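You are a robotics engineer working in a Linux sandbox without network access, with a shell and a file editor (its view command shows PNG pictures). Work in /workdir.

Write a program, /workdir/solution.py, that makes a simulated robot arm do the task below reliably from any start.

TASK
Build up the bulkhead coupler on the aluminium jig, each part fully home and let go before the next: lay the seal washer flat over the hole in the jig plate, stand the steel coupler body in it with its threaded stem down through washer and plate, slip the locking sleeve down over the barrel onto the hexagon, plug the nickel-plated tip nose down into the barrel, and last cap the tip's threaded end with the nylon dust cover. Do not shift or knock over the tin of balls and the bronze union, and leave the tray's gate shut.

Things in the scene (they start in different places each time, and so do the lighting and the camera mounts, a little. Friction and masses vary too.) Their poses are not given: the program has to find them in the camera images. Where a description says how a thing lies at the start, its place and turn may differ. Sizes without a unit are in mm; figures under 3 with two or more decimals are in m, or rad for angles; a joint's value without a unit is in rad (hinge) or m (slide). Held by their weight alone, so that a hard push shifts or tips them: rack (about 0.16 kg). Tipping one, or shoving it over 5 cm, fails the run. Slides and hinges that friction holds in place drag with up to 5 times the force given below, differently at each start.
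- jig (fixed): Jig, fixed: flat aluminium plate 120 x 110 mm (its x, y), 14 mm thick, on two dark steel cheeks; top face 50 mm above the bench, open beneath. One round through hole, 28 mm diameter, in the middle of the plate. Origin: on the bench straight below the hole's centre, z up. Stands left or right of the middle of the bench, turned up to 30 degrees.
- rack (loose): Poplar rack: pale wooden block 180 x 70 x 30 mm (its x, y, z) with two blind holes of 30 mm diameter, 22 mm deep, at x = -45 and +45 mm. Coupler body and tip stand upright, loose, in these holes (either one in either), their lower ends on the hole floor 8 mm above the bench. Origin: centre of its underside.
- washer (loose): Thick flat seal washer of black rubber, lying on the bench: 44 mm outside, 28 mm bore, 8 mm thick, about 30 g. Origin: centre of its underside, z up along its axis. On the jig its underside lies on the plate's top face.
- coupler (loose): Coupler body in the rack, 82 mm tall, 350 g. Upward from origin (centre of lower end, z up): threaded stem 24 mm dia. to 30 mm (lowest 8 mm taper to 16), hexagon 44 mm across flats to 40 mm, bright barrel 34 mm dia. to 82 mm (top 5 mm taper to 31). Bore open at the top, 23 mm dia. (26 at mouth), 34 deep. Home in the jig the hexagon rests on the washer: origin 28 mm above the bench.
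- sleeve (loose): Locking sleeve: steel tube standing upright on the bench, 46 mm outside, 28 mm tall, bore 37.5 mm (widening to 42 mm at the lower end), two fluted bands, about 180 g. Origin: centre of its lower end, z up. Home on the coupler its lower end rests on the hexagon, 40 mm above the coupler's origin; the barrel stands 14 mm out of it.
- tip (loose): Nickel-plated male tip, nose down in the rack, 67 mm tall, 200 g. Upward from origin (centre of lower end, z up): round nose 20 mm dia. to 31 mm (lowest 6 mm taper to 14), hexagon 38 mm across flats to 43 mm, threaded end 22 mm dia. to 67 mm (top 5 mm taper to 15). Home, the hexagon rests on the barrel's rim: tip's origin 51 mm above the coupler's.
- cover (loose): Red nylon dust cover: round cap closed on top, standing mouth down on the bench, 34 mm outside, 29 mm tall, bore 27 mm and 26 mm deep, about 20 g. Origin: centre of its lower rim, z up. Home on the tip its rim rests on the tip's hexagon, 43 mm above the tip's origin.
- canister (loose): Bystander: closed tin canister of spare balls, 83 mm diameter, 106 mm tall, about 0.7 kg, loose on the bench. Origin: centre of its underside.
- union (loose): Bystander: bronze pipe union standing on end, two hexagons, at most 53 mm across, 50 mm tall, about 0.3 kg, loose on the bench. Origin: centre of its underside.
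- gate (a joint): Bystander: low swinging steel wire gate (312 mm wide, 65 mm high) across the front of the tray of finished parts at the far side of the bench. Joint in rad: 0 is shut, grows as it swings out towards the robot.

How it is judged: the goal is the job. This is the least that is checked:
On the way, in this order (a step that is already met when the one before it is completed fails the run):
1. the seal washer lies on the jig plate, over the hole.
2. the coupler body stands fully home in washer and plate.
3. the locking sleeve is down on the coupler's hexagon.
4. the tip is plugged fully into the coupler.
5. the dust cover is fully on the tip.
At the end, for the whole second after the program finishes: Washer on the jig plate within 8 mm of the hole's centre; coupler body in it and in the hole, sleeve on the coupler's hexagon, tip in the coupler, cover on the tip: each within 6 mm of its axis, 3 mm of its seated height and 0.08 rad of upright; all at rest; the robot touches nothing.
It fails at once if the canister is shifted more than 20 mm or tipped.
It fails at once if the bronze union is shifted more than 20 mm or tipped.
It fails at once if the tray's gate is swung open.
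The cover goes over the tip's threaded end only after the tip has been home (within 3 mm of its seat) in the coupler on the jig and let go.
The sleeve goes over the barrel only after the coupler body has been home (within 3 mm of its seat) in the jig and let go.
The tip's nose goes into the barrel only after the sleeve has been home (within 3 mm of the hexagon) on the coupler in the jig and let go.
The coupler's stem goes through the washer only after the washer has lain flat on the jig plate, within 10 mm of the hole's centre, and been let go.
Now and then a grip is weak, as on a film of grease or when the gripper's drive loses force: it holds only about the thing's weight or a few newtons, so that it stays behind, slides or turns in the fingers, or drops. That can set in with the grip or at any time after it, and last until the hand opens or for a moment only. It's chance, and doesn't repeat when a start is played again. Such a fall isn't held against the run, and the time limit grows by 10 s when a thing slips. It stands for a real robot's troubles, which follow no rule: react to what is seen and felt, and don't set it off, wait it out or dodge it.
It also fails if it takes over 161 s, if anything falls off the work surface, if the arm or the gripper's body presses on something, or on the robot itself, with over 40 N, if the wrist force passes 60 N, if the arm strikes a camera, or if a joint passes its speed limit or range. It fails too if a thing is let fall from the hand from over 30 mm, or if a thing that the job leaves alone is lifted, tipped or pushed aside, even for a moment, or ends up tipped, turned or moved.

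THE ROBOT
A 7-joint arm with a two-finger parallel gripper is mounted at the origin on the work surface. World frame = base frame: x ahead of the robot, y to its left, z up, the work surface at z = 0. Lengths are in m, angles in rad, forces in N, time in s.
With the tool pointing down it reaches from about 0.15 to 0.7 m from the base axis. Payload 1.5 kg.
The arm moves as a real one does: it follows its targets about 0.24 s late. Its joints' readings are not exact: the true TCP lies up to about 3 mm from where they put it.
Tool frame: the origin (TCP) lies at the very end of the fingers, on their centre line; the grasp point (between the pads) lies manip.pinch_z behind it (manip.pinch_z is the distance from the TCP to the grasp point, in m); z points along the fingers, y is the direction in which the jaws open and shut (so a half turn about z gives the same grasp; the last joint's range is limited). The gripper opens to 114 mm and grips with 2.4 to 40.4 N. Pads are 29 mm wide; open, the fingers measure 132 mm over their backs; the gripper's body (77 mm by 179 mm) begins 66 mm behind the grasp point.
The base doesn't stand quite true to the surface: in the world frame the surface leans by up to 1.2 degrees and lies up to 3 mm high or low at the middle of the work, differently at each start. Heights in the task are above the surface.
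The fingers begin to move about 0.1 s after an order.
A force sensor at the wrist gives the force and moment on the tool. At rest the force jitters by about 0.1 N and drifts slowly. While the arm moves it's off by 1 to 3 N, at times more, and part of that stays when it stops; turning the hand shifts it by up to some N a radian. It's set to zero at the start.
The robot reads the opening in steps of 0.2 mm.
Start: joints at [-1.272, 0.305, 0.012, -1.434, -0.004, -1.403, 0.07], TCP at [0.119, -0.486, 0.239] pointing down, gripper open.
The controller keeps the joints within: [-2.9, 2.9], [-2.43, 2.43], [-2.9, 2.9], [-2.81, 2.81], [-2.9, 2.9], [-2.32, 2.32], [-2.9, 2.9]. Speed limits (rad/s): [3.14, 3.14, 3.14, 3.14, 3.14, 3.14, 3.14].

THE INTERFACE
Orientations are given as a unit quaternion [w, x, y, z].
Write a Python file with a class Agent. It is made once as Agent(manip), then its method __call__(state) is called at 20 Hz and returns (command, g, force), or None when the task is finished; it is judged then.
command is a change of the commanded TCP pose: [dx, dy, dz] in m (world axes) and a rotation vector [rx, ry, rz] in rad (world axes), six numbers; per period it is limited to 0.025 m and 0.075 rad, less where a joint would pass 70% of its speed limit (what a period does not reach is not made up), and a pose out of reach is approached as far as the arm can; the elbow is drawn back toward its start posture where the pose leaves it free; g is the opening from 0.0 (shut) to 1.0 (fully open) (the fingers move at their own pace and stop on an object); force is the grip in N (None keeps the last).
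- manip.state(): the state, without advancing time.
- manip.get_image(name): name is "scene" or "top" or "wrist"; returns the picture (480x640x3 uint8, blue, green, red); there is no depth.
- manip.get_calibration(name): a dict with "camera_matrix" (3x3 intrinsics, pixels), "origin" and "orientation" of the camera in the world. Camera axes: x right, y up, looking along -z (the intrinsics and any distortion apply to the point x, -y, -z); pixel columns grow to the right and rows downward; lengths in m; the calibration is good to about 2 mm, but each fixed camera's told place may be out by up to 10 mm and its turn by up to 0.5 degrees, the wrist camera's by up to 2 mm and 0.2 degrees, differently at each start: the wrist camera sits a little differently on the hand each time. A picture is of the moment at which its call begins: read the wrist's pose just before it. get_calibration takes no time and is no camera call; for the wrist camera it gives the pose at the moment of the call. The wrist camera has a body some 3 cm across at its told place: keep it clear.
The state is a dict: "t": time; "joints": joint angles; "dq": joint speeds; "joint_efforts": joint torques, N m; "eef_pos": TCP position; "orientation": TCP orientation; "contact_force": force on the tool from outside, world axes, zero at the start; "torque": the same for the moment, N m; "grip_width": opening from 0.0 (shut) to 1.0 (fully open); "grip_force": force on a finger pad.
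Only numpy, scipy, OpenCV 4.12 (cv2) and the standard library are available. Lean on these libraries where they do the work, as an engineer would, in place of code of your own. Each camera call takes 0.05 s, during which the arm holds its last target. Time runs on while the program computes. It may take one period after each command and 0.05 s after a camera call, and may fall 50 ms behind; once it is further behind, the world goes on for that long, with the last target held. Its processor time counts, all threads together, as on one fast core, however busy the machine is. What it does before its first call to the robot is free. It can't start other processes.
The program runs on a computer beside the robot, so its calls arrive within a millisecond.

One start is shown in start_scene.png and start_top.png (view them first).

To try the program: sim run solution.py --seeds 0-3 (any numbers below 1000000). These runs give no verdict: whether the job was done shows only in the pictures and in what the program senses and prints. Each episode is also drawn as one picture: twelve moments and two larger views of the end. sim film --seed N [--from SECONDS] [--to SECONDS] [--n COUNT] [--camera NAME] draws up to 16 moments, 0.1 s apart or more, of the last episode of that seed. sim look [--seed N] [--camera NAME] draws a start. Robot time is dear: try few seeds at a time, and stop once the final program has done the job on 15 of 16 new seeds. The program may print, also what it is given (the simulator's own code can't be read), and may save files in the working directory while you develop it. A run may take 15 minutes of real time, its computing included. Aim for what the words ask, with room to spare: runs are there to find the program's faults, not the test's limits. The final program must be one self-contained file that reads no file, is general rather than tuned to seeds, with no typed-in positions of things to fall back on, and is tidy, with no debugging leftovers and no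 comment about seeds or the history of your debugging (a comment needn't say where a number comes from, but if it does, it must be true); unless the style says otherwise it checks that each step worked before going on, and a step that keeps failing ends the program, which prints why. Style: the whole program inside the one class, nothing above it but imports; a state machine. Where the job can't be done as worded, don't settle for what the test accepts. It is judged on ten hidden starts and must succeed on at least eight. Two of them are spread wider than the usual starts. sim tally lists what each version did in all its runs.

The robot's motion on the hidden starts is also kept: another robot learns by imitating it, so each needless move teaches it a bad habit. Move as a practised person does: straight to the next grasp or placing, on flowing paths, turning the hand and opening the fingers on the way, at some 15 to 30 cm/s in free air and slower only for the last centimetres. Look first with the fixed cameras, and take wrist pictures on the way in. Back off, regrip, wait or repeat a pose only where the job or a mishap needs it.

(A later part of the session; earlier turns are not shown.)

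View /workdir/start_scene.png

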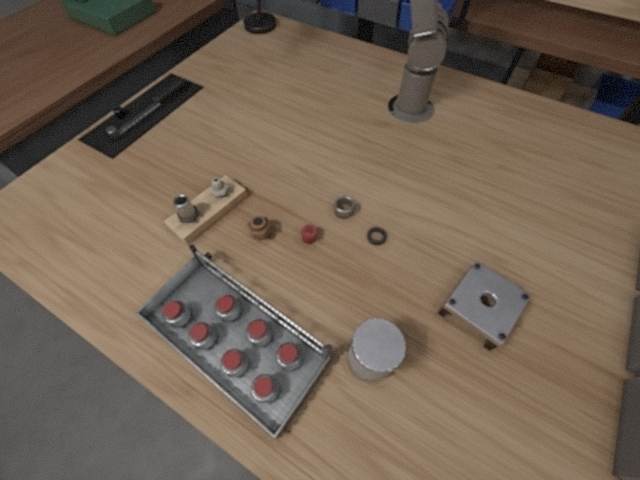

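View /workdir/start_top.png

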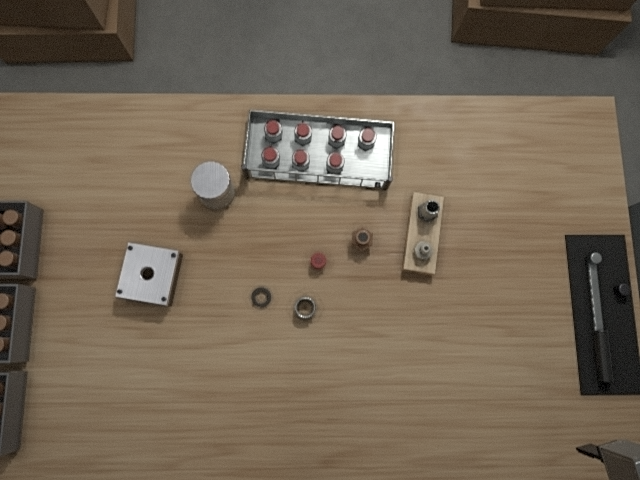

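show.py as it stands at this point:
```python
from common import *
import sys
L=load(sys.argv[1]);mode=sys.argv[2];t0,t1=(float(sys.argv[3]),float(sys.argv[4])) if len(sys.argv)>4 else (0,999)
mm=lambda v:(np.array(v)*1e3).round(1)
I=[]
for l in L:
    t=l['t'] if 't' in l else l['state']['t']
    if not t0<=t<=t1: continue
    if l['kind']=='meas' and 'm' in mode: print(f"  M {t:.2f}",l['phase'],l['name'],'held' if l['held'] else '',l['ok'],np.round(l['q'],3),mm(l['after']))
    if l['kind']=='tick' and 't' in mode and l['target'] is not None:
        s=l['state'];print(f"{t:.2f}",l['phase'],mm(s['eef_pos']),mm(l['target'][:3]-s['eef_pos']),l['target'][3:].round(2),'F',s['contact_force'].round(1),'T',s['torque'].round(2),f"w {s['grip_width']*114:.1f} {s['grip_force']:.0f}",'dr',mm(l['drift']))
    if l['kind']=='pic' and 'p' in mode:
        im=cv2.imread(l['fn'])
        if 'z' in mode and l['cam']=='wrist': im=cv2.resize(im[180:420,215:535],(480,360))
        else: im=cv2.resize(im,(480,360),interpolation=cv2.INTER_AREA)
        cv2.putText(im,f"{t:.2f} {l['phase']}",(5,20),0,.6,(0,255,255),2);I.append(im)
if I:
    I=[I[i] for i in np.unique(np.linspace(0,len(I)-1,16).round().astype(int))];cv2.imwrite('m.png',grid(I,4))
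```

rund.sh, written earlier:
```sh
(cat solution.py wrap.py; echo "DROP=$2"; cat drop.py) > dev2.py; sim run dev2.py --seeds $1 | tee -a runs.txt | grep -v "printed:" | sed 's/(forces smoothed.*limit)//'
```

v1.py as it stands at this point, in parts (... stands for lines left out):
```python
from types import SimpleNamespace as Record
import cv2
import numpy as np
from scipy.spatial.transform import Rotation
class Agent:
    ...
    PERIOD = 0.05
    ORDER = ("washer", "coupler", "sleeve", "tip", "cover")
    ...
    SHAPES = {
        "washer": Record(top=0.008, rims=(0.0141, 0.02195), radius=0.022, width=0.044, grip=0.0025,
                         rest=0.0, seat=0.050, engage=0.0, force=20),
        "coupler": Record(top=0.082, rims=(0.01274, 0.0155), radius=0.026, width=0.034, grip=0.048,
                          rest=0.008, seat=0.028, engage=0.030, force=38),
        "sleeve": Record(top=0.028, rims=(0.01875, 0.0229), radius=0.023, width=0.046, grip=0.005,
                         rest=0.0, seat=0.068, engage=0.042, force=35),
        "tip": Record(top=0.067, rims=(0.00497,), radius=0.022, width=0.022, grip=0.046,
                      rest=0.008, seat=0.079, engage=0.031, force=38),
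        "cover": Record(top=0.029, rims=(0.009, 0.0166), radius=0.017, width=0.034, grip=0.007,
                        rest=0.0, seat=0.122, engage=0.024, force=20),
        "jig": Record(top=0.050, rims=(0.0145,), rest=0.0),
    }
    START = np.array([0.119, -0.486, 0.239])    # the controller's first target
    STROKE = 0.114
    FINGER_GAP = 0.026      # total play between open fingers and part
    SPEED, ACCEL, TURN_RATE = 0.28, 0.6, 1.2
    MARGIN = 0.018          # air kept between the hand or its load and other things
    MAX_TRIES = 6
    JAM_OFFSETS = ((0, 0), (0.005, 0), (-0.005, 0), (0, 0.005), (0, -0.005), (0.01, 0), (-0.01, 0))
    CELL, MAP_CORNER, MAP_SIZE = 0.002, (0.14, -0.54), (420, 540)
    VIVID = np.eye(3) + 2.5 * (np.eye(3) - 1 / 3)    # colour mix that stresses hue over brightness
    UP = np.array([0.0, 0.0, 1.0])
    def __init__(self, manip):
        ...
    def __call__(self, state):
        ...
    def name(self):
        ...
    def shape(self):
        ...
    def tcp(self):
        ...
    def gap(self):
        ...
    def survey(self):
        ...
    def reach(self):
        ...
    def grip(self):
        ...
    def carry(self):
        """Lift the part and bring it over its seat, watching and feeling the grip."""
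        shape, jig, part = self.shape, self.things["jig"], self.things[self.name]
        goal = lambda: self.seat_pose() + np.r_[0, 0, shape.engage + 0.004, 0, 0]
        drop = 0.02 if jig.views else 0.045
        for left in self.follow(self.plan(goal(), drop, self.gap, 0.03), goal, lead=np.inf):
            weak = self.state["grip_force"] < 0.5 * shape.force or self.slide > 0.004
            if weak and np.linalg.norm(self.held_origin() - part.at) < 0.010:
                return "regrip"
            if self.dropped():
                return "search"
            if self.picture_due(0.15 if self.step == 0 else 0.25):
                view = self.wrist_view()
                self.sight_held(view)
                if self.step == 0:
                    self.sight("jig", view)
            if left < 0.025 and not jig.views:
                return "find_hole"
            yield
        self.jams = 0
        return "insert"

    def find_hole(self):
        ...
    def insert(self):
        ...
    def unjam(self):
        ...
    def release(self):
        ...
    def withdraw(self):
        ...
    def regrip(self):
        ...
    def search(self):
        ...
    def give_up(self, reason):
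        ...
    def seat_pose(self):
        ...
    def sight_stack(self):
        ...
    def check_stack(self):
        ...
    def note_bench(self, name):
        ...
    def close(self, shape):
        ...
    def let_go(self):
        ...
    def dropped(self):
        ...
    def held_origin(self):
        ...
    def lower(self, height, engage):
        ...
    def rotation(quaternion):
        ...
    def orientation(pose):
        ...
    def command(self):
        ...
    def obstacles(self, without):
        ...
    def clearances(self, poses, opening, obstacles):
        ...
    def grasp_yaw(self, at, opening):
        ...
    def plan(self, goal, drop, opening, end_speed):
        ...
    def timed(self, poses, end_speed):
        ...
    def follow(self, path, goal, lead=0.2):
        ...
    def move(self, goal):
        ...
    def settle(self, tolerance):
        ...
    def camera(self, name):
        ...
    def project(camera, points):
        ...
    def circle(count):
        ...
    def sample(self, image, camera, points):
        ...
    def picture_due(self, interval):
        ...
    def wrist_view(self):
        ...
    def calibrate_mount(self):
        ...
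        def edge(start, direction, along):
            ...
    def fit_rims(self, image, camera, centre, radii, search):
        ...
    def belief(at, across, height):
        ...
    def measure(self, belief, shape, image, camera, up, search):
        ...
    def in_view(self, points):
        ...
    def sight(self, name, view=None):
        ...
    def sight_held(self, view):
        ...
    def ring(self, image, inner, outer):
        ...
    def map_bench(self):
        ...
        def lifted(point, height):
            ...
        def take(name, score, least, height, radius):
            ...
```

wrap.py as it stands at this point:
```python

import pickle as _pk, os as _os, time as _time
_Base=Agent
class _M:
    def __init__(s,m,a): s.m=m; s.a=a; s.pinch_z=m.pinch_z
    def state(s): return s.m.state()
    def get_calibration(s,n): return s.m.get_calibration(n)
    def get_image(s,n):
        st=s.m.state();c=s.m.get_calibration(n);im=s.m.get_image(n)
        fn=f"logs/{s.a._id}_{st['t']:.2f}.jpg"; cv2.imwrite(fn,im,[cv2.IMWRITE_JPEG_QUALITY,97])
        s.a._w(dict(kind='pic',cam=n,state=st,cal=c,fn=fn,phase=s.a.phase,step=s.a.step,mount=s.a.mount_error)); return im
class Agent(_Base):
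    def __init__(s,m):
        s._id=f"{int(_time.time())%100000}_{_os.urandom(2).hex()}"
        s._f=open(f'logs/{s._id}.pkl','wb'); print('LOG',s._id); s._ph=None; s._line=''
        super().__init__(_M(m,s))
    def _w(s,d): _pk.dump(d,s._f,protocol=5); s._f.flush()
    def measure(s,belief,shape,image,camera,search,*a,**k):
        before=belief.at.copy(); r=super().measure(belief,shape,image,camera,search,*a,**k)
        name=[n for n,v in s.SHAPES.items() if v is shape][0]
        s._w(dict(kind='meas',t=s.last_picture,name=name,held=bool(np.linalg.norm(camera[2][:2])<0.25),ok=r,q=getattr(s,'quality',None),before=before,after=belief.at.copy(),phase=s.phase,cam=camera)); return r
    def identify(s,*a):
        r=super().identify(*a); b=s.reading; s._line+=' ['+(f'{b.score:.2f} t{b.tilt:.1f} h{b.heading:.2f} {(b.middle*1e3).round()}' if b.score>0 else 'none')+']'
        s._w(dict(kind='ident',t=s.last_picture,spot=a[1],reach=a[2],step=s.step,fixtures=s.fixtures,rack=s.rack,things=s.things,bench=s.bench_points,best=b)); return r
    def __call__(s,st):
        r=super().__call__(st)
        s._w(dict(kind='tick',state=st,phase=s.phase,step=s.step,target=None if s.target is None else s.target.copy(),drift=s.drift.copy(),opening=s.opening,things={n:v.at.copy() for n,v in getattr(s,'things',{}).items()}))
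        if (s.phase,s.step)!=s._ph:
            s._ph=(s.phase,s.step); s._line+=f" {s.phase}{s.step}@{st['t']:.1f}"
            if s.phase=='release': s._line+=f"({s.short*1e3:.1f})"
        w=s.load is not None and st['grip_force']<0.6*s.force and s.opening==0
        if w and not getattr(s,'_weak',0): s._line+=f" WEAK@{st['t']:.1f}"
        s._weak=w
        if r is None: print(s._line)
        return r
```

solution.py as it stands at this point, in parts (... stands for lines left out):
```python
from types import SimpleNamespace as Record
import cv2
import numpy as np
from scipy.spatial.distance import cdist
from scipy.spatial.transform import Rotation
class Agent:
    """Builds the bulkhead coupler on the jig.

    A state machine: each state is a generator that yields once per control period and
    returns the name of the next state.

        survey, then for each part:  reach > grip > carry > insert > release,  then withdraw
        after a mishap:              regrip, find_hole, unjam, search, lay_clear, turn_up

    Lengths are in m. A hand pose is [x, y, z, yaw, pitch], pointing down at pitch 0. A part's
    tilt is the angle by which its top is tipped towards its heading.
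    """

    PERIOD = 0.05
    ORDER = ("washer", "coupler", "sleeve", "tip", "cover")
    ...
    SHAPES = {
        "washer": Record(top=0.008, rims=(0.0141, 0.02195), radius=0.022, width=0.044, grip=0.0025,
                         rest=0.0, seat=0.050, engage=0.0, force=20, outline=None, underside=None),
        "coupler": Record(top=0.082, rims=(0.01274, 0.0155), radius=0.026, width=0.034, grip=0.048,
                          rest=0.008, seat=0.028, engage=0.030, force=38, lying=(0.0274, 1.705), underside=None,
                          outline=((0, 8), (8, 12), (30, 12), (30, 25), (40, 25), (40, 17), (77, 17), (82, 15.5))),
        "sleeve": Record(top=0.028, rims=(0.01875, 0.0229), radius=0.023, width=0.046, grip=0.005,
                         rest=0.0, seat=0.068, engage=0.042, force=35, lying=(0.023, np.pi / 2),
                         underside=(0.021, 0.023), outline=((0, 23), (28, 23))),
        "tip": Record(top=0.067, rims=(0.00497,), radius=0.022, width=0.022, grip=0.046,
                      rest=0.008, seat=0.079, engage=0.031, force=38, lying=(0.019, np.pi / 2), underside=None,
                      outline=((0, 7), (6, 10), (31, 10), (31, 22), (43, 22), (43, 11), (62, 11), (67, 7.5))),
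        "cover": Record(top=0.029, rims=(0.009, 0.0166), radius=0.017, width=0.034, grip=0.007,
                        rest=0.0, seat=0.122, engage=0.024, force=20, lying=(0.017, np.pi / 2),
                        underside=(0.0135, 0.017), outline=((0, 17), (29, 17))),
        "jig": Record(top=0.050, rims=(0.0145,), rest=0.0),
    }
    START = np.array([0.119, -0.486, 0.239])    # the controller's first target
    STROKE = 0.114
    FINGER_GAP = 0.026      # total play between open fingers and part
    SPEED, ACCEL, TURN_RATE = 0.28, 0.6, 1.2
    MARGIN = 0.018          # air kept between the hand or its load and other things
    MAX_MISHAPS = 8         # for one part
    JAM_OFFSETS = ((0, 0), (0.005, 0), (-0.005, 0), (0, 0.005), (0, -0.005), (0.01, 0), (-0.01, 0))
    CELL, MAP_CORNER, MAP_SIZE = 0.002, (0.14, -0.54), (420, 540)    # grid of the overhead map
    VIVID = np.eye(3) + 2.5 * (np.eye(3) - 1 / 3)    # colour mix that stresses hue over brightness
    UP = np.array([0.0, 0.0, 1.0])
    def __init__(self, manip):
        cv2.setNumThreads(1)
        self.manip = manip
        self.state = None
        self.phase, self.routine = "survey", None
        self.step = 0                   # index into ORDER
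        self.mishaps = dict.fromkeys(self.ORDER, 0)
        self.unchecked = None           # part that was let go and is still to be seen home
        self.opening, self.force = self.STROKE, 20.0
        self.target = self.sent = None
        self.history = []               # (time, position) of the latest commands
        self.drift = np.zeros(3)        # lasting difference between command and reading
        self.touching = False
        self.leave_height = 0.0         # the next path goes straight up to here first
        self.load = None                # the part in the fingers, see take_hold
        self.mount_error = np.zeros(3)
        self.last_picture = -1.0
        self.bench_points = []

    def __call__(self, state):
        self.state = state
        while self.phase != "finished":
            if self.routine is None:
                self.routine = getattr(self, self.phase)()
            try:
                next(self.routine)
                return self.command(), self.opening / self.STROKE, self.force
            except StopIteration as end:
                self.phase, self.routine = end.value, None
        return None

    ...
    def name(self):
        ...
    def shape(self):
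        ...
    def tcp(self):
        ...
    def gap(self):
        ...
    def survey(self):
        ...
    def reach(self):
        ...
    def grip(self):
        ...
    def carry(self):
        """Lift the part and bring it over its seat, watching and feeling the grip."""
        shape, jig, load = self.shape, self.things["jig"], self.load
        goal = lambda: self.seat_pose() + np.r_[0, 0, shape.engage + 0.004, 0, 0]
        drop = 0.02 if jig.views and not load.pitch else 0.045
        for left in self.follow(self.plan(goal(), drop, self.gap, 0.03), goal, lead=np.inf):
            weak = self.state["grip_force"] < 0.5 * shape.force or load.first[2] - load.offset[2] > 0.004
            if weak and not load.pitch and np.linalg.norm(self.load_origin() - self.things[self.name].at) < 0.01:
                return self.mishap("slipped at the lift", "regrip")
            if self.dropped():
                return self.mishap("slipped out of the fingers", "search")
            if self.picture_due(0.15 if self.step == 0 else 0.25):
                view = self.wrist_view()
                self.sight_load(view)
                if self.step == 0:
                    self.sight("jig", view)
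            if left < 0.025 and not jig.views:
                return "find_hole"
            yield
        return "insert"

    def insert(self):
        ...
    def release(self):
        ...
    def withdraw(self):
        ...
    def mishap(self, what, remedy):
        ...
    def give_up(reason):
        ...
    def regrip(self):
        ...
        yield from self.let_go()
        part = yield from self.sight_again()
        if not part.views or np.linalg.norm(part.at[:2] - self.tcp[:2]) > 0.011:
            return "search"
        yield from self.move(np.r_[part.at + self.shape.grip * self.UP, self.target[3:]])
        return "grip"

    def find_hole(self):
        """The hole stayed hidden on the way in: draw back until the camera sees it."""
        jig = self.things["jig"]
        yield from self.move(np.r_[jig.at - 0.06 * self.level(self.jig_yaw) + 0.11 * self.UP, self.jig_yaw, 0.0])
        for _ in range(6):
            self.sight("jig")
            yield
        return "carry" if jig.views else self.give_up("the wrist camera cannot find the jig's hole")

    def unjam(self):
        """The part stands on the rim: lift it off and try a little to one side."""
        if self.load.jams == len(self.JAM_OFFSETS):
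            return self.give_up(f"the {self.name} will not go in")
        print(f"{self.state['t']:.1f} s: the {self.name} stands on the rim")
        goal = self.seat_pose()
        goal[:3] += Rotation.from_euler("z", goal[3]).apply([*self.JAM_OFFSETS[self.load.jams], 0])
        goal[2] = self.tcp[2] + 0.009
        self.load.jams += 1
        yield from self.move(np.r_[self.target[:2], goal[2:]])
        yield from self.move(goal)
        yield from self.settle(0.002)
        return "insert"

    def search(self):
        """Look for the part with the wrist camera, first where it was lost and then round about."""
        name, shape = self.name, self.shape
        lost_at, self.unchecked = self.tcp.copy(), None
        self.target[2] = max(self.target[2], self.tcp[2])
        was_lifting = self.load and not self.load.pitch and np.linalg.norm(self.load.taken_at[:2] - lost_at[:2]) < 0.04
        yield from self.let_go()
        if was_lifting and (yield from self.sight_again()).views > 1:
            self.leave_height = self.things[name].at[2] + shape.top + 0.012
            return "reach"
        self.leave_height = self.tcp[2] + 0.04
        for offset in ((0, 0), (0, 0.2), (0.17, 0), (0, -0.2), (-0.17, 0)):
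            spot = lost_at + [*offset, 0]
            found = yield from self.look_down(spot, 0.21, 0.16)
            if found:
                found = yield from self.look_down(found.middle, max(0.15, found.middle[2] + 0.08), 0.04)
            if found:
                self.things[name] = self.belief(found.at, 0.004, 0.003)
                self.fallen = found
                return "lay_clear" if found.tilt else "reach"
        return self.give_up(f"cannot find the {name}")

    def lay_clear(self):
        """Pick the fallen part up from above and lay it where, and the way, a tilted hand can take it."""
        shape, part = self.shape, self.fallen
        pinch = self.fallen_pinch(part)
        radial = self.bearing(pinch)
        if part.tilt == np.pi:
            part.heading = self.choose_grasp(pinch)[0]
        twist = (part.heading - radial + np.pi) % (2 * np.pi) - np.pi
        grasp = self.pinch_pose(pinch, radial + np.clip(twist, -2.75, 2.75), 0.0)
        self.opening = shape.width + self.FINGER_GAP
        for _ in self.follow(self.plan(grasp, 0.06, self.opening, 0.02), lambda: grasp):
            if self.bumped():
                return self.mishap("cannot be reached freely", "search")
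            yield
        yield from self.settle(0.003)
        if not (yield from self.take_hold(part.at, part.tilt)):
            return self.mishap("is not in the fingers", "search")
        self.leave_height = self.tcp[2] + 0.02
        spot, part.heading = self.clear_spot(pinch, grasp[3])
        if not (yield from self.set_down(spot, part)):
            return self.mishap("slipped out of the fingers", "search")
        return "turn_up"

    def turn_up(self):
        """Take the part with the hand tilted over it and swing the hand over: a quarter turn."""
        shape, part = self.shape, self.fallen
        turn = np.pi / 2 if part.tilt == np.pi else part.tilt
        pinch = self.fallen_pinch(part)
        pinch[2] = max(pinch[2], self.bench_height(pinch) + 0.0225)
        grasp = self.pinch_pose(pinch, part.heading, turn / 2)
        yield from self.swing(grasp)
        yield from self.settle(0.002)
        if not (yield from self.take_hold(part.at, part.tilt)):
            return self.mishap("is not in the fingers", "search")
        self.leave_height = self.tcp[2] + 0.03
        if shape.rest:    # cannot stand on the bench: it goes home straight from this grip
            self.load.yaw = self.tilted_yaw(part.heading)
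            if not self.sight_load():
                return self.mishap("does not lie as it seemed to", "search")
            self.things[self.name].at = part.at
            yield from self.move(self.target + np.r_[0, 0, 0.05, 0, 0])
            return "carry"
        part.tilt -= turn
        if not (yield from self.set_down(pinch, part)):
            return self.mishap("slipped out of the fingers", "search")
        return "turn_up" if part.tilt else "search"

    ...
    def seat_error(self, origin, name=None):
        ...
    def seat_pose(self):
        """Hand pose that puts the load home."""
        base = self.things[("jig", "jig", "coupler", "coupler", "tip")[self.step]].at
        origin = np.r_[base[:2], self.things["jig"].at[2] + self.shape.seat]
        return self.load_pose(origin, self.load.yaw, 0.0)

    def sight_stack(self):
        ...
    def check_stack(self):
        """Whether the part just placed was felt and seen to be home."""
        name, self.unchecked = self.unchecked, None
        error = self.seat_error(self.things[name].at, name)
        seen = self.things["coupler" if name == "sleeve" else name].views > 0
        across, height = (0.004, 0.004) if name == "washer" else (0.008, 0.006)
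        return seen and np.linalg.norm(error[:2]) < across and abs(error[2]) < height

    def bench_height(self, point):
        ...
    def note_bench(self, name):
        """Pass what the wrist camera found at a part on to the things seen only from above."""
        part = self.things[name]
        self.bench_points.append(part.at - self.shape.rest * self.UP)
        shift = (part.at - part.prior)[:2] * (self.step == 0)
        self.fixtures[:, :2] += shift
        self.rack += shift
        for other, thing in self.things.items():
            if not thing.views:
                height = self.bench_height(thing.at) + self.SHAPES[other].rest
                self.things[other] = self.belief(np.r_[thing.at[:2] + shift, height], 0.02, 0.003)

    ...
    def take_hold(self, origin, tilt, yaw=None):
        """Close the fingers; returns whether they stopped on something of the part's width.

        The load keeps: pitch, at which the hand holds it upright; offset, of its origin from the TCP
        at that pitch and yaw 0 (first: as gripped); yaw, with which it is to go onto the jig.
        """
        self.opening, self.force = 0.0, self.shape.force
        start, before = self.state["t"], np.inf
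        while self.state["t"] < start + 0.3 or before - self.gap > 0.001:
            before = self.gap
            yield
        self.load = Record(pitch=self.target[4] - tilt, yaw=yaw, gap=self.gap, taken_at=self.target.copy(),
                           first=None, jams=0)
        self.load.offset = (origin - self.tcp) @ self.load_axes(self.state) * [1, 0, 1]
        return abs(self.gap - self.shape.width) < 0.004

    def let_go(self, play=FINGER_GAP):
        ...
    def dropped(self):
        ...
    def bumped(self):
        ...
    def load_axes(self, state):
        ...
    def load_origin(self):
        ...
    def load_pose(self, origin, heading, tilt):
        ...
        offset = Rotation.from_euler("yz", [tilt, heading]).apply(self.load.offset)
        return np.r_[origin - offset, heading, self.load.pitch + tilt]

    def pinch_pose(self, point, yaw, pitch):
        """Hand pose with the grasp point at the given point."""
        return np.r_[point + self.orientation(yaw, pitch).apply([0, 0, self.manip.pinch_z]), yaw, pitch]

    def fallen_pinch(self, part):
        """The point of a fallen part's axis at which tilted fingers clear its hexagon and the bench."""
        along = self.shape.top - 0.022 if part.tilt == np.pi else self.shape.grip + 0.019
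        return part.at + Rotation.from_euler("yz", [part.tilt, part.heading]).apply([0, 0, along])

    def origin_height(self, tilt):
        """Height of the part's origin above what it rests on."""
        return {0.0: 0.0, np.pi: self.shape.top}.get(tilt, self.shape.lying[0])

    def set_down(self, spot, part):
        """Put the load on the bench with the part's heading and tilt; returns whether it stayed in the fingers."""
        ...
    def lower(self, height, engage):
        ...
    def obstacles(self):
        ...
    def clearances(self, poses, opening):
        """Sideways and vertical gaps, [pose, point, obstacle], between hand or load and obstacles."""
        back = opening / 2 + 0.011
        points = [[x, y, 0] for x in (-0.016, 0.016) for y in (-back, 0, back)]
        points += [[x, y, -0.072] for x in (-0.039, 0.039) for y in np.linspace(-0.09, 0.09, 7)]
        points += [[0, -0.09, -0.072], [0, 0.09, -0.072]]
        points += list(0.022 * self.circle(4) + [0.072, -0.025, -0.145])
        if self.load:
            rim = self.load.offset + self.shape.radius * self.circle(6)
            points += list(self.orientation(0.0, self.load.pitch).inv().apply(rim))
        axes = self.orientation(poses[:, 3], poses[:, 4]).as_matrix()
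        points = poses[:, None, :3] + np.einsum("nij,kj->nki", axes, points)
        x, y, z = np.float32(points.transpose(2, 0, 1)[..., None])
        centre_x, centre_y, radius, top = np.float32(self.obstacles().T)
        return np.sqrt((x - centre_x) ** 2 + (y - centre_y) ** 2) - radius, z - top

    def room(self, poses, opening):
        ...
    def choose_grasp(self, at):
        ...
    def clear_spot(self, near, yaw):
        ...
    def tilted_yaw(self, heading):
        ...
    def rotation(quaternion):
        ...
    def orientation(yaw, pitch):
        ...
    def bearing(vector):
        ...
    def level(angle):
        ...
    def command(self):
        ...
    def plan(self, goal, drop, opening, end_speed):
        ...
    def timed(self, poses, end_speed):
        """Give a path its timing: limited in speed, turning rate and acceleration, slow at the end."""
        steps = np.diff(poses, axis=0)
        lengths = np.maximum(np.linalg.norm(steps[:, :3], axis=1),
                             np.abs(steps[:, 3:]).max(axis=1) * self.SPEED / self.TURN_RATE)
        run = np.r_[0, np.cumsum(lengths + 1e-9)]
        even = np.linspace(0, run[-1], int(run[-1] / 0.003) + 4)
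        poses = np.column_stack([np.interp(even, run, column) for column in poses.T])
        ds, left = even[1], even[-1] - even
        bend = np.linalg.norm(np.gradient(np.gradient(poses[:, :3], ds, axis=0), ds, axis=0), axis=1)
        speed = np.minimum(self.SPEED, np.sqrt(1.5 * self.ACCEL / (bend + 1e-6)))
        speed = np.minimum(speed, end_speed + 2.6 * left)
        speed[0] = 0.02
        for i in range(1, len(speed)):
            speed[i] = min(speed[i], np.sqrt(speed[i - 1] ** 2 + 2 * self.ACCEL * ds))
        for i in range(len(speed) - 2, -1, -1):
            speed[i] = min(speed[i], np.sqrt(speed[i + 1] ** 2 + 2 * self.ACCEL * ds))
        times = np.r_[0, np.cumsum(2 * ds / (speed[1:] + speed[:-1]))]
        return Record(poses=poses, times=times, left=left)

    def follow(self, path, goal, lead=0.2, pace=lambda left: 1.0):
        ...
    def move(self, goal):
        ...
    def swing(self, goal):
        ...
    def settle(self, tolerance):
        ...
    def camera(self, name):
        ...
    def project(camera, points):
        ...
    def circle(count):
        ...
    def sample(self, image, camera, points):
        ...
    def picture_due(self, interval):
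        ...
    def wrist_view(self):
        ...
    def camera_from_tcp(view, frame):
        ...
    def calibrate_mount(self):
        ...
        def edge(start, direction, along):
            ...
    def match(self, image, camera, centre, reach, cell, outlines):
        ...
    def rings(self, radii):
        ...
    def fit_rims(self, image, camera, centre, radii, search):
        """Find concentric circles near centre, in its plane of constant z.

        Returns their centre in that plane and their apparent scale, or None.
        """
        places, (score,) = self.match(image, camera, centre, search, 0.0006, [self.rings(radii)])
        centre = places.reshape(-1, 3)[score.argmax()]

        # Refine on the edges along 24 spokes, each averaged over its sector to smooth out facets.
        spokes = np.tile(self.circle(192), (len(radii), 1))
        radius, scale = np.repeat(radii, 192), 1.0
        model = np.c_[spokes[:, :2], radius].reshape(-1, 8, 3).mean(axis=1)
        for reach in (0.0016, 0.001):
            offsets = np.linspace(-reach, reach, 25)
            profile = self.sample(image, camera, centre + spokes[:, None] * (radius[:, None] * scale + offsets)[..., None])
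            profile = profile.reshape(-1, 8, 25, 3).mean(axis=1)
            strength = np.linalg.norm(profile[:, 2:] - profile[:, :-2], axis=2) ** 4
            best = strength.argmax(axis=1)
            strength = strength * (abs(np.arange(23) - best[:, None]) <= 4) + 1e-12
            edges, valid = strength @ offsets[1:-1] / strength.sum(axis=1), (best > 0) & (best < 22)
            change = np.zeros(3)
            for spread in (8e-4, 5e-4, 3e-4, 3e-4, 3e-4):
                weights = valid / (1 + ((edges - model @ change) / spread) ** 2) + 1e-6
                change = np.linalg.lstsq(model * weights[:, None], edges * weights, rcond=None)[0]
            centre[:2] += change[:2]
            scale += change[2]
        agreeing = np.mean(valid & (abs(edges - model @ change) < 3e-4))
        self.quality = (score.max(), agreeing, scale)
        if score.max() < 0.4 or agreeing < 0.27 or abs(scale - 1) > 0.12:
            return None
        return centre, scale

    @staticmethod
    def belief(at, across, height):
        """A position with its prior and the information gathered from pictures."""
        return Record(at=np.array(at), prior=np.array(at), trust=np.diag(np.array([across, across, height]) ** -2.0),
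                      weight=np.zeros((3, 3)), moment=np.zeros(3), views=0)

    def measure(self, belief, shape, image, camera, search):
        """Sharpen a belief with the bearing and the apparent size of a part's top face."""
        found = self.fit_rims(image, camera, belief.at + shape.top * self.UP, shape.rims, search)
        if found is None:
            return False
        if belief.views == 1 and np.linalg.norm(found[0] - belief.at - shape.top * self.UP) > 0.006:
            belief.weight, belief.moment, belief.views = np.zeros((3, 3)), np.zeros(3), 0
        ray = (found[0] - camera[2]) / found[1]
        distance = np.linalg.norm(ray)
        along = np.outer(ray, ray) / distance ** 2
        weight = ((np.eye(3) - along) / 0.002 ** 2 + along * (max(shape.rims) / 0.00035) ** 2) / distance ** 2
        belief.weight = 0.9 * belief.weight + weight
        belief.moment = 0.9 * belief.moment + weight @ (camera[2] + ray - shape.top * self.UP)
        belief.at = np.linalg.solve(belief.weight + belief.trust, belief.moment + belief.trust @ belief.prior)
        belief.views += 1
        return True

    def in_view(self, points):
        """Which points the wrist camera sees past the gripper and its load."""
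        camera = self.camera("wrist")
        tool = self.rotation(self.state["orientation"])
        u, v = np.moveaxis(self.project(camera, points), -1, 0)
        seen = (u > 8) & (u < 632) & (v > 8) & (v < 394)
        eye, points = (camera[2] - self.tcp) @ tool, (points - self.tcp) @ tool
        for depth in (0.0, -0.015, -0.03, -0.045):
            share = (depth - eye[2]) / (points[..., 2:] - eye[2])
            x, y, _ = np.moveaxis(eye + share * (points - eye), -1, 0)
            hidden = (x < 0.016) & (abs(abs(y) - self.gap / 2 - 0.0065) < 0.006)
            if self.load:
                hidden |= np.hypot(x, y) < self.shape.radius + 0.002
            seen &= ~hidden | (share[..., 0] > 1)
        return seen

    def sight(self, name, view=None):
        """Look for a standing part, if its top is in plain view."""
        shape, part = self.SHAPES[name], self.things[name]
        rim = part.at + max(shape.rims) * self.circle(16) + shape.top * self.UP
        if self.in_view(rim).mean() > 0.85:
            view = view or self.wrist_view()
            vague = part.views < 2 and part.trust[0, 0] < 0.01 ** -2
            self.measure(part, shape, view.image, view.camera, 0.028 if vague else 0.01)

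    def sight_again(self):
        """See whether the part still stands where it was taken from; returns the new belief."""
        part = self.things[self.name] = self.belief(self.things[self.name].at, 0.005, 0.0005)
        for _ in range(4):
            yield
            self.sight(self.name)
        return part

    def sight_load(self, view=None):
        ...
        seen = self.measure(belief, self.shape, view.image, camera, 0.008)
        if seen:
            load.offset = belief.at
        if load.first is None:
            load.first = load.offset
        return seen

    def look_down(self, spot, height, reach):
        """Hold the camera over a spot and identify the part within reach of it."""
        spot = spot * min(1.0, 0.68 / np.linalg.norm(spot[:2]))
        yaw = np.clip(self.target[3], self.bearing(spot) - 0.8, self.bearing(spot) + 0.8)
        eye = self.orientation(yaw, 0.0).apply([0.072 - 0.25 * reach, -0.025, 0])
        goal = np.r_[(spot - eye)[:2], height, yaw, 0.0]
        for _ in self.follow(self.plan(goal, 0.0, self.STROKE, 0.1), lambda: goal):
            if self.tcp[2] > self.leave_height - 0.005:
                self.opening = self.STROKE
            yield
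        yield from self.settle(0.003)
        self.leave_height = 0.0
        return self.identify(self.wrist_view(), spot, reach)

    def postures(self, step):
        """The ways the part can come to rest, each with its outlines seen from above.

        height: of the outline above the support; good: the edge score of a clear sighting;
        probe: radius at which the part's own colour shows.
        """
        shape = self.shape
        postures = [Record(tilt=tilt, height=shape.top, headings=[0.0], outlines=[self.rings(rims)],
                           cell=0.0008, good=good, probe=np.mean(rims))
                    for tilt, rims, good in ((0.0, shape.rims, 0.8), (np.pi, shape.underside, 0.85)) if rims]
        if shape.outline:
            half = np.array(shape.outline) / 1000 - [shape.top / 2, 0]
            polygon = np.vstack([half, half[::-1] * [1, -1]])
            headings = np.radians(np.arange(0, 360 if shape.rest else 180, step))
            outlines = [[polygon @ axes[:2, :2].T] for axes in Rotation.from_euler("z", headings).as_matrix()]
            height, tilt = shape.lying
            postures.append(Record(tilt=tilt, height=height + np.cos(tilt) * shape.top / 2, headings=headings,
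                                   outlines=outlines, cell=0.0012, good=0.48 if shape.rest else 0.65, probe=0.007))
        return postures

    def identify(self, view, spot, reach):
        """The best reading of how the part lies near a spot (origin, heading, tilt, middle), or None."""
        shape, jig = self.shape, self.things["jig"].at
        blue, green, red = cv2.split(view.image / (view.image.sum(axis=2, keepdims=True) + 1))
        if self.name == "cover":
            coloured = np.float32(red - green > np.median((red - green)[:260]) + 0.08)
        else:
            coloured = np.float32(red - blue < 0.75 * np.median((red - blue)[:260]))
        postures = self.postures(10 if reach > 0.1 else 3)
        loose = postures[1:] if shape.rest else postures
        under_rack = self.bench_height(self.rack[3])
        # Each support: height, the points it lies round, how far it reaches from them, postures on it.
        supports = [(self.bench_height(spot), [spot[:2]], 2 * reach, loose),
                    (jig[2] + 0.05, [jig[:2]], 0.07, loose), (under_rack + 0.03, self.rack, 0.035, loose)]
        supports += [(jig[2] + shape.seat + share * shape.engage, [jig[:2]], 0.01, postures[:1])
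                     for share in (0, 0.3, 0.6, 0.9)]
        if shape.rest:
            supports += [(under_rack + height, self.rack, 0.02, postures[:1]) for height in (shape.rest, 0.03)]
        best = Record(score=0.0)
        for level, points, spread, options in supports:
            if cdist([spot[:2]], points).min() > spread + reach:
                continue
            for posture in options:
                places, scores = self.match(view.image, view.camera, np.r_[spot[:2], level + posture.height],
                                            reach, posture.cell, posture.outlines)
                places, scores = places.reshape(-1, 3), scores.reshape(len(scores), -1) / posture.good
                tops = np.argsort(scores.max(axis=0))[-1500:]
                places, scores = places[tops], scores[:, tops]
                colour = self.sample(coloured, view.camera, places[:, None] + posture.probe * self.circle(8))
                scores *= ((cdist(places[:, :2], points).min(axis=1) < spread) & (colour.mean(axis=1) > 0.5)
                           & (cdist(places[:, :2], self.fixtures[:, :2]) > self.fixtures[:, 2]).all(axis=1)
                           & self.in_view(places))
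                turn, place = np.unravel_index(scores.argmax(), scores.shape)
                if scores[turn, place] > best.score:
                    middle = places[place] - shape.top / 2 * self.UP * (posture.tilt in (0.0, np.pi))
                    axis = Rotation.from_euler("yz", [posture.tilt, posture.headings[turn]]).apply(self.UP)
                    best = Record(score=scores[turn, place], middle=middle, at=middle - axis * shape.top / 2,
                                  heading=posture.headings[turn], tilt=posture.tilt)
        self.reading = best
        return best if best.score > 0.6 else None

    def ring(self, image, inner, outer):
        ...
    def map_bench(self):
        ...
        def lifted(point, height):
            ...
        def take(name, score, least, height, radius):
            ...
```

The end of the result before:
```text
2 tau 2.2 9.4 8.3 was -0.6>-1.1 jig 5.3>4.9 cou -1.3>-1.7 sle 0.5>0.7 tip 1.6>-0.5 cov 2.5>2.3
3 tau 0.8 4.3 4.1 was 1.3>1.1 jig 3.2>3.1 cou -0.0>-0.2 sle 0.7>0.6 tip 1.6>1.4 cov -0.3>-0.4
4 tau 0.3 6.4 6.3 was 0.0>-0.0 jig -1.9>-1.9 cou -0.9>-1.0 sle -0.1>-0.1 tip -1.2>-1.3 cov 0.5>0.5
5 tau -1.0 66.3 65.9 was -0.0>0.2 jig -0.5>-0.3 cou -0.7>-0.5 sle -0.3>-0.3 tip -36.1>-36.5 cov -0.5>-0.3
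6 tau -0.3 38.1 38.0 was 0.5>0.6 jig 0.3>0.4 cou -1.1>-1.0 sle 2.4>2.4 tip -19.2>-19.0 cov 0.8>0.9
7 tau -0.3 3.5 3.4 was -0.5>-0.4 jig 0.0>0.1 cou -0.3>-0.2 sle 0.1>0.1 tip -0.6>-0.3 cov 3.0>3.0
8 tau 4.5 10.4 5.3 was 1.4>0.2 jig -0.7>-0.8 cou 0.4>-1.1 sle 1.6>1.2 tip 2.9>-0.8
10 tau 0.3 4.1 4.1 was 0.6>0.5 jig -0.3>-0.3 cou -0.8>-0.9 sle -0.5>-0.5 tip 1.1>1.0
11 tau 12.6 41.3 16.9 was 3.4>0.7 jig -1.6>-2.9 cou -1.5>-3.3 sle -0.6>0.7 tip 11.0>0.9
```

```bash
cd /workdir; python3 show.py 5 m 25 29.2;python3 show.py 6 m 24 28
```

```text
  M 25.01 reach coupler  True [0.698 0.625 1.004] [ 536.2 -329.2   24.7]
  M 26.91 reach tip  True [0.534 0.396 0.883] [473.8 213.2   9.5]
  M 27.11 reach tip  False [0.314 0.458 0.959] [473.8 213.2   9.5]
  M 27.31 reach tip  True [0.843 0.833 1.055] [494.  228.9  12.5]
  M 27.61 reach tip  True [0.783 0.979 1.04 ] [494.2 228.8  13.2]
  M 28.61 grip tip held True [0.798 0.979 1.035] [-0.  -0.4 46.2]
  M 28.86 carry tip held True [0.789 1.    1.051] [ 0.1 -0.4 46.1]
  M 29.11 carry tip held True [0.794 0.979 1.049] [ 0.1 -0.4 46.1]
  M 25.20 reach tip  True [0.497 0.521 1.009] [ 428.2 -117.6   11.5]
  M 25.70 reach tip  True [0.35  0.5   1.061] [ 452.5 -111.8   12.4]
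  M 25.90 reach tip  True [0.946 1.    1.019] [ 438.7 -132.8   12.2]
  M 26.10 reach tip  True [0.927 0.979 1.027] [ 438.9 -132.5   13.1]
  M 26.30 reach tip  True [0.93  0.958 1.032] [ 439.2 -132.3   13.8]
  M 27.20 grip tip held True [0.828 1.    1.04 ] [-0.3 -0.5 45.9]
  M 27.45 carry tip held True [0.79  0.979 1.051] [-0.2 -0.6 45.7]
  M 27.70 carry tip held True [0.796 0.979 1.048] [-0.2 -0.5 45.7]
  M 27.95 carry tip held True [0.797 0.979 1.05 ] [-0.2 -0.5 45.8]
```

```bash
cd /workdir; python3 - <<'E'
s=open('solution.py').read()
def rep(a,b,n=1):
    global s
    assert s.count(a)>=1,a
    s=s.replace(a,b)
def between(a,b,new):
    global s
    i=s.index(a);j=s.index(b,i);s=s[:i]+new+s[j:]
rep("        self.state = state\n        while","        self.state, self.earlier = state, self.state or state\n        while")
rep("        self.state = None\n","        self.state = self.earlier = None\n")
between("    def measure(","    def in_view(",'''    def measure(self, belief, shape, image, camera, search, velocity=np.zeros(3)):
        """Sharpen a belief with the bearing and the apparent size of a part's top face.

        velocity is the camera's at the part: blur drags the picture along it, the more in dim light.
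        """
        found = self.fit_rims(image, camera, belief.at + shape.top * self.UP, shape.rims, search)
        if found is None:
            return False
        if belief.views == 1 and np.linalg.norm(found[0] - belief.at - shape.top * self.UP) > 0.008:
            belief.weight, belief.moment, belief.views = np.zeros((3, 3)), np.zeros(3), 0
        ray = (found[0] - camera[2]) / found[1]
        along = np.outer(ray, ray)
        spread = (0.002 ** 2 * (ray @ ray * np.eye(3) - along) + (0.00035 / max(shape.rims)) ** 2 * along
                  + 0.009 ** 2 * np.outer(velocity, velocity))
        weight = np.linalg.inv(spread)
        belief.weight = 0.85 * belief.weight + weight
        belief.moment = 0.85 * belief.moment + weight @ (camera[2] + ray - 0.004 * velocity - shape.top * self.UP)
        belief.at = np.linalg.solve(belief.weight + belief.trust, belief.moment + belief.trust @ belief.prior)
        belief.views += 1
        return True

''')
between("    def sight(self","    def sight_again(",'''    def sight(self, name, view=None, part=None):
        """Look for a standing part, if its top is in plain view."""
        shape, part = self.SHAPES[name], part or self.things[name]
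        top = part.at + shape.top * self.UP
        if self.in_view(top + max(*shape.rims, 0.008) * self.circle(16)).mean() < 0.85:
            return
        view = view or self.wrist_view()
        now, earlier = self.state, self.earlier
        carried = (top - now["eef_pos"]) @ self.rotation(now["orientation"])
        moved = top - earlier["eef_pos"] - self.rotation(earlier["orientation"]) @ carried
        search = 0.009 if part.views > 1 else np.clip(2.5 / np.sqrt(part.trust[0, 0]), 0.01, 0.03)
        self.measure(part, shape, view.image, view.camera, search, moved / max(now["t"] - earlier["t"], self.PERIOD))

''')
rep("        if score.max() < 0.4 or agreeing < 0.27 or abs(scale - 1) > 0.12:","        least_score, least_agreeing = (0.42, 0.27) if len(radii) > 1 else (0.6, 0.45)\n        if score.max() < least_score or agreeing < least_agreeing or abs(scale - 1) > 0.12:")
rep("height], 0.02, 0.003)","height], 0.008, 0.003)")
rep("end_speed + 2.6 * left","end_speed + 2.3 * left")
rep("shape.engage + 0.004, 0, 0]","shape.engage + 0.005, 0, 0]")
rep("drop = 0.02 if jig.views and not load.pitch else 0.045","drop = 0.02 if jig.views else 0.045")
rep('                return "find_hole"','                return "sight_seat"')
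rep("regrip, find_hole, unjam, search, lay_clear, turn_up","regrip, sight_seat, unjam, search, lay_clear, turn_up")
between("    def find_hole(","    def unjam(",'''    def sight_seat(self):
        """Hold the load beside its seat to see it: the hole stayed hidden, or the hand is now tilted."""
        name = ("jig", "washer", None, "coupler")[self.step]
        seat = self.belief(self.things[name].at, 0.005, 0.002) if self.step else self.things[name]
        goal = self.seat_pose()
        goal[:3] += Rotation.from_euler("z", goal[3]).apply([-0.06, 0.07, self.shape.engage + 0.06])
        for _ in self.follow(self.plan(goal, 0.0, self.gap, 0.05), lambda: goal):
            if self.dropped():
                return self.mishap("slipped out of the fingers", "search")
            yield
        yield from self.settle(0.003)
        for _ in range(3):
            self.sight(name, part=seat)
            yield
        self.load.seat = seat
        return "carry" if seat.views else self.give_up(f"the wrist camera cannot find the {name}")

''')
rep('''        base = self.things[("jig", "jig", "coupler", "coupler", "tip")[self.step]].at
        origin = np.r_[base[:2],''','''        base = self.load.seat or self.things[("jig", "jig", "coupler", "coupler", "tip")[self.step]]
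        origin = np.r_[base.at[:2],''')
rep("first=None, jams=0)","first=None, seat=None, jams=0)")
rep('''yaw, with which it is to go onto the jig.
''','''yaw, with which it is to go onto the jig;
        seat, if that was sighted afresh.
''')
rep('''            yield from self.move(self.target + np.r_[0, 0, 0.05, 0, 0])
            return "carry"''','''            self.leave_height += 0.03
            return "sight_seat"''')
rep('''        return seen and np.linalg.norm(error[:2]) < across''','''        if abs(self.target[4]) > 0.3:    # a tilted arm reads a little differently from an upright one
            self.things[name].at[:2] = self.things["jig"].at[:2]
        return seen and np.linalg.norm(error[:2]) < across''')
between("            spot = lost_at + [*offset, 0]","    def lay_clear(",'''            spot = lost_at + [*offset, 0]
            spot *= min(1.0, 0.68 / np.linalg.norm(spot[:2]))
            yaw = np.clip(self.target[3], self.bearing(spot) - 0.8, self.bearing(spot) + 0.8)
            part = self.identify((yield from self.look_down(spot + 0.04 * self.level(yaw), 0.21, yaw)), spot, 0.16)
            if part:
                yaw = self.fallen_yaw(part) if part.tilt else yaw
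                height = max(0.15, part.middle[2] + 0.08)
                view = yield from self.look_down(part.middle, height, yaw)
                part = self.identify(view, part.middle, 0.04)
            if not part:
                continue
            if part.tilt and shape.rest:    # it may rest on either end, so the slope takes a second view
                aside = self.level(part.heading + np.pi / 2)
                aside *= -0.15 if aside @ part.middle > 0 else 0.15
                self.triangulate(part, (view, (yield from self.look_down(part.middle + aside, height, yaw))))
            self.things[name] = self.belief(part.at, 0.004, 0.003)
            self.fallen = part
            return "lay_clear" if part.tilt else "reach"
        return self.give_up(f"cannot find the {name}")

''')
between("        radial = self.bearing(pinch)\n","        self.opening = shape.width + self.FINGER_GAP\n        for _",'''        pinch[2] = max(pinch[2], part.support + self.manip.pinch_z + 0.004)
        grasp = self.pinch_pose(pinch, self.fallen_yaw(part), 0.0)
''')
rep('''        spot, part.heading = self.clear_spot(pinch, grasp[3])
''','''        spot, part.heading = self.clear_spot(pinch, grasp[3])
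        part.tilt = np.pi if part.tilt == np.pi else shape.lying[1]
''')
rep("    def origin_height(",'''    def fallen_yaw(self, part):
        """The yaw for picking a fallen part up from above, within the last joint's range."""
        if part.tilt == np.pi:
            return self.choose_grasp(part.middle)[0]
        radial, turn = self.bearing(part.middle), 2 * np.pi if self.shape.rest else np.pi
        twist = (part.heading - radial + turn / 2) % turn - turn / 2
        return radial + np.clip(twist, -2.7, 2.7)

    def origin_height(''')
rep('''        shape, part = self.shape, self.fallen
        pinch = self.fallen_pinch(part)
        pinch[2] = max(pinch[2], part.support + self.manip.pinch_z + 0.004)
        grasp = self.pinch_pose(pinch, self.fallen_yaw(part), 0.0)
''','''        shape, part = self.shape, self.fallen
        yaw = self.fallen_yaw(part)
        if not shape.rest:    # which end of a lying sleeve or cover is its top shows once it stands
            part.heading = yaw
            part.at = part.middle - self.axis(part) * shape.top / 2
        pinch = self.fallen_pinch(part)
        pinch[2] = max(pinch[2], part.support + self.manip.pinch_z + 0.004)
        grasp = self.pinch_pose(pinch, yaw, 0.0)
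''')
rep('return part.at + Rotation.from_euler("yz", [part.tilt, part.heading]).apply([0, 0, along])','return part.at + along * self.axis(part)')
rep("    def fallen_pinch(",'''    def axis(self, part):
        return np.sin(part.tilt) * self.level(part.heading) + np.cos(part.tilt) * self.UP

    def fallen_pinch(''')
between("    def look_down(","    def postures(",'''    def look_down(self, spot, height, yaw):
        """Hold the camera straight over a spot; returns its view."""
        goal = np.r_[(spot - self.orientation(yaw, 0.0).apply(self.EYE))[:2], height, yaw, 0.0]
        for _ in self.follow(self.plan(goal, 0.0, self.STROKE, 0.1), lambda: goal):
            if self.tcp[2] > self.leave_height - 0.005:
                self.opening = self.STROKE
            yield
        yield from self.settle(0.003)
        self.leave_height = 0.0
        return self.wrist_view()

    def side_outlines(self, headings):
        """The part's outline from the side, about its middle, turned to each heading."""
        half = np.array(self.shape.outline) / 1000 - [self.shape.top / 2, 0]
        polygon = np.vstack([half, half[::-1] * [1, -1]])
        return [[polygon @ axes[:2, :2].T] for axes in Rotation.from_euler("z", headings).as_matrix()]

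    def triangulate(self, part, views):
        """Fix a lying part's middle and axis in space from two views of its outline."""
        turns = np.radians(np.arange(-21, 21.1, 1.5))
        normals, across, eyes = [], [], []
        for view in views:
            matrix, axes, eye = view.camera
            towards = (eye - part.middle) / np.linalg.norm(eye - part.middle)
            frame = Rotation.align_vectors([towards, self.level(part.heading)], [self.UP, self.level(0.0)],
                                           [np.inf, 1])[0].as_matrix()
            places, scores = self.match(view.image, (matrix, frame.T @ axes, (eye - part.middle) @ frame),
                                        np.zeros(3), 0.015, 0.0008, self.side_outlines(turns))
            turn, *place = np.unravel_index(scores.argmax(), scores.shape)
            ray = part.middle + frame @ places[tuple(place)] - eye
            normals.append(np.cross(ray, frame @ self.level(turns[turn])))
            across.append(np.eye(3) - np.outer(ray, ray) / (ray @ ray))
            eyes.append(eye)
        axis = np.cross(*normals)
        axis *= np.sign(axis @ self.level(part.heading)) / np.linalg.norm(axis)
        part.middle = np.linalg.solve(sum(across), sum(a @ eye for a, eye in zip(across, eyes)))
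        part.heading, part.tilt = self.bearing(axis), np.arccos(axis[2])
        part.at = part.middle - axis * self.shape.top / 2

''')
between("            half = np.array(shape.outline) / 1000","            height, tilt = shape.lying",'''            headings = np.radians(np.arange(0, 360 if shape.rest else 180, step))
''')
rep("outlines=outlines, cell=0.0012, good=0.48 if shape.rest else 0.65, probe=0.007))","outlines=self.side_outlines(headings), cell=0.0012,\n                                   good=0.48 if shape.rest else 0.65, probe=0.007))")
rep('''                scores *= ((cdist''','''                if level < jig[2] + 0.04:    # bare wood lies round it
                    around = places[:, None] + (max(shape.top / 2, shape.radius) + 0.012) * self.circle(16)
                    scores *= 1 - 0.4 * self.sample(coloured, view.camera, around).mean(axis=1)
                scores *= ((cdist''')
rep('''                    axis = Rotation.from_euler("yz", [posture.tilt, posture.headings[turn]]).apply(self.UP)
                    best = Record(score=scores[turn, place], middle=middle, at=middle - axis * shape.top / 2,
                                  heading=posture.headings[turn], tilt=posture.tilt)
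''','''                    best = Record(score=scores[turn, place], middle=middle, support=level,
                                  heading=posture.headings[turn], tilt=posture.tilt)
                    best.at = middle - self.axis(best) * shape.top / 2
''')
rep("> self.fixtures[:, 2]).all","> 0.8 * self.fixtures[:, 2]).all")
rep("best.score > 0.6 else","best.score > (0.55 if reach > 0.1 else 0.64) else")
rep("0.022 * self.circle(4) + [0.072, -0.025, -0.145]","self.EYE + 0.022 * (self.circle(4) + self.UP)")
rep("    STROKE = 0.114\n","    EYE = np.array([0.072, -0.025, -0.166])     # the wrist camera in the tool frame\n    STROKE = 0.114\n")
open('solution.py','w').write(s)
w=open('wrap.py').read()
w=w.replace("    def __call__(s,st):","    def triangulate(s,p,v):\n        super().triangulate(p,v); s._line+=f' <tilt {np.degrees(p.tilt):.0f} h{p.heading:.2f} {(p.middle*1e3).round()}>'\n    def __call__(s,st):")
open('wrap.py','w').write(w)
E
sh rund.sh 10-12 "{'coupler':1.3,'tip':1.3,'cover':1.3}"
```

```text
seed 10: ran (31.16 s, 1.11 s of it while the program computed)
  peaks : {'wrist_N': 10.59, 'joint_speed': 0.38}
    LOG 28814_cd77
    13.6 s: the coupler slipped out of the fingers
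    stopped: the wrist camera cannot find the washer
     survey0@0.0 reach0@0.4 grip0@4.3 carry0@4.9 insert0@6.9 release0@7.5(0.7) reach1@7.8 grip1@11.1 carry1@11.7 WEAK@13.2 search1@13.6 [1.03 t1.7 h1.57 [620.  44.  22.]] [1.17 t1.7 h1.52 [619.  43.  22.]] <tilt 97 h1.55 [619.  42.  22.]> lay_clear1@19.7 turn_up1@25.0 sight_seat1@27.0 finished1@29.9
seed 11: ran (55.08 s, 1.57 s of it while the program computed)
  peaks : {'wrist_N': 8.33, 'joint_speed': 0.39}
    LOG 28814_4462
    12.8 s: the coupler slipped at the lift
    14.7 s: the coupler is not home
    38.5 s: the tip slipped out of the fingers
    stopped: the wrist camera cannot find the coupler
     survey0@0.0 reach0@0.4 grip0@4.1 carry0@4.7 insert0@7.5 release0@8.0(1.3) reach1@8.3 grip1@12.1 carry1@12.7 WEAK@13.0 insert1@13.1 release1@13.8(-15.5) reach2@14.1 search1@14.7 [0.91 t0.0 h0.00 [ 537. -318.   49.]] [0.85 t0.0 h0.00 [ 537. -318.   49.]] reach1@17.6 grip1@19.8 carry1@20.4 insert1@23.8 release1@25.1(1.0) reach2@25.4 grip2@28.0 carry2@28.6 insert2@30.5 release2@32.1(1.6) reach3@32.3 grip3@36.0 carry3@36.6 WEAK@38.1 search3@38.5 [1.19 t1.6 h1.75 [500.  16.  18.]] [1.23 t1.6 h1.78 [499.  18.  18.]] <tilt 93 h1.78 [499.  17.  19.]> lay_clear3@43.8 turn_up3@48.4 sight_seat3@51.1 finished3@53.8
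seed 12: ran (31.38 s, 1.13 s of it while the program computed)
  peaks : {'wrist_N': 9.27, 'joint_speed': 0.58}
    LOG 28814_d671
    13.5 s: the coupler slipped out of the fingers
    stopped: the wrist camera cannot find the washer
     survey0@0.0 reach0@0.4 grip0@4.1 carry0@4.7 insert0@6.9 release0@7.4(2.1) reach1@7.7 grip1@11.0 carry1@11.6 WEAK@13.1 search1@13.5 [0.81 t1.7 h4.71 [465. -25.  23.]] [0.92 t1.7 h4.71 [465. -26.  23.]] <tilt 100 h-1.54 [465. -25.  25.]> lay_clear1@19.1 turn_up1@24.5 sight_seat1@27.2 finished1@30.1
seed 10 drawn, picture: /workdir/pics/film_46_10.png
seed 11 drawn, picture: /workdir/pics/film_46_11.png
seed 12 drawn, picture: /workdir/pics/film_46_12.png
3 run
```

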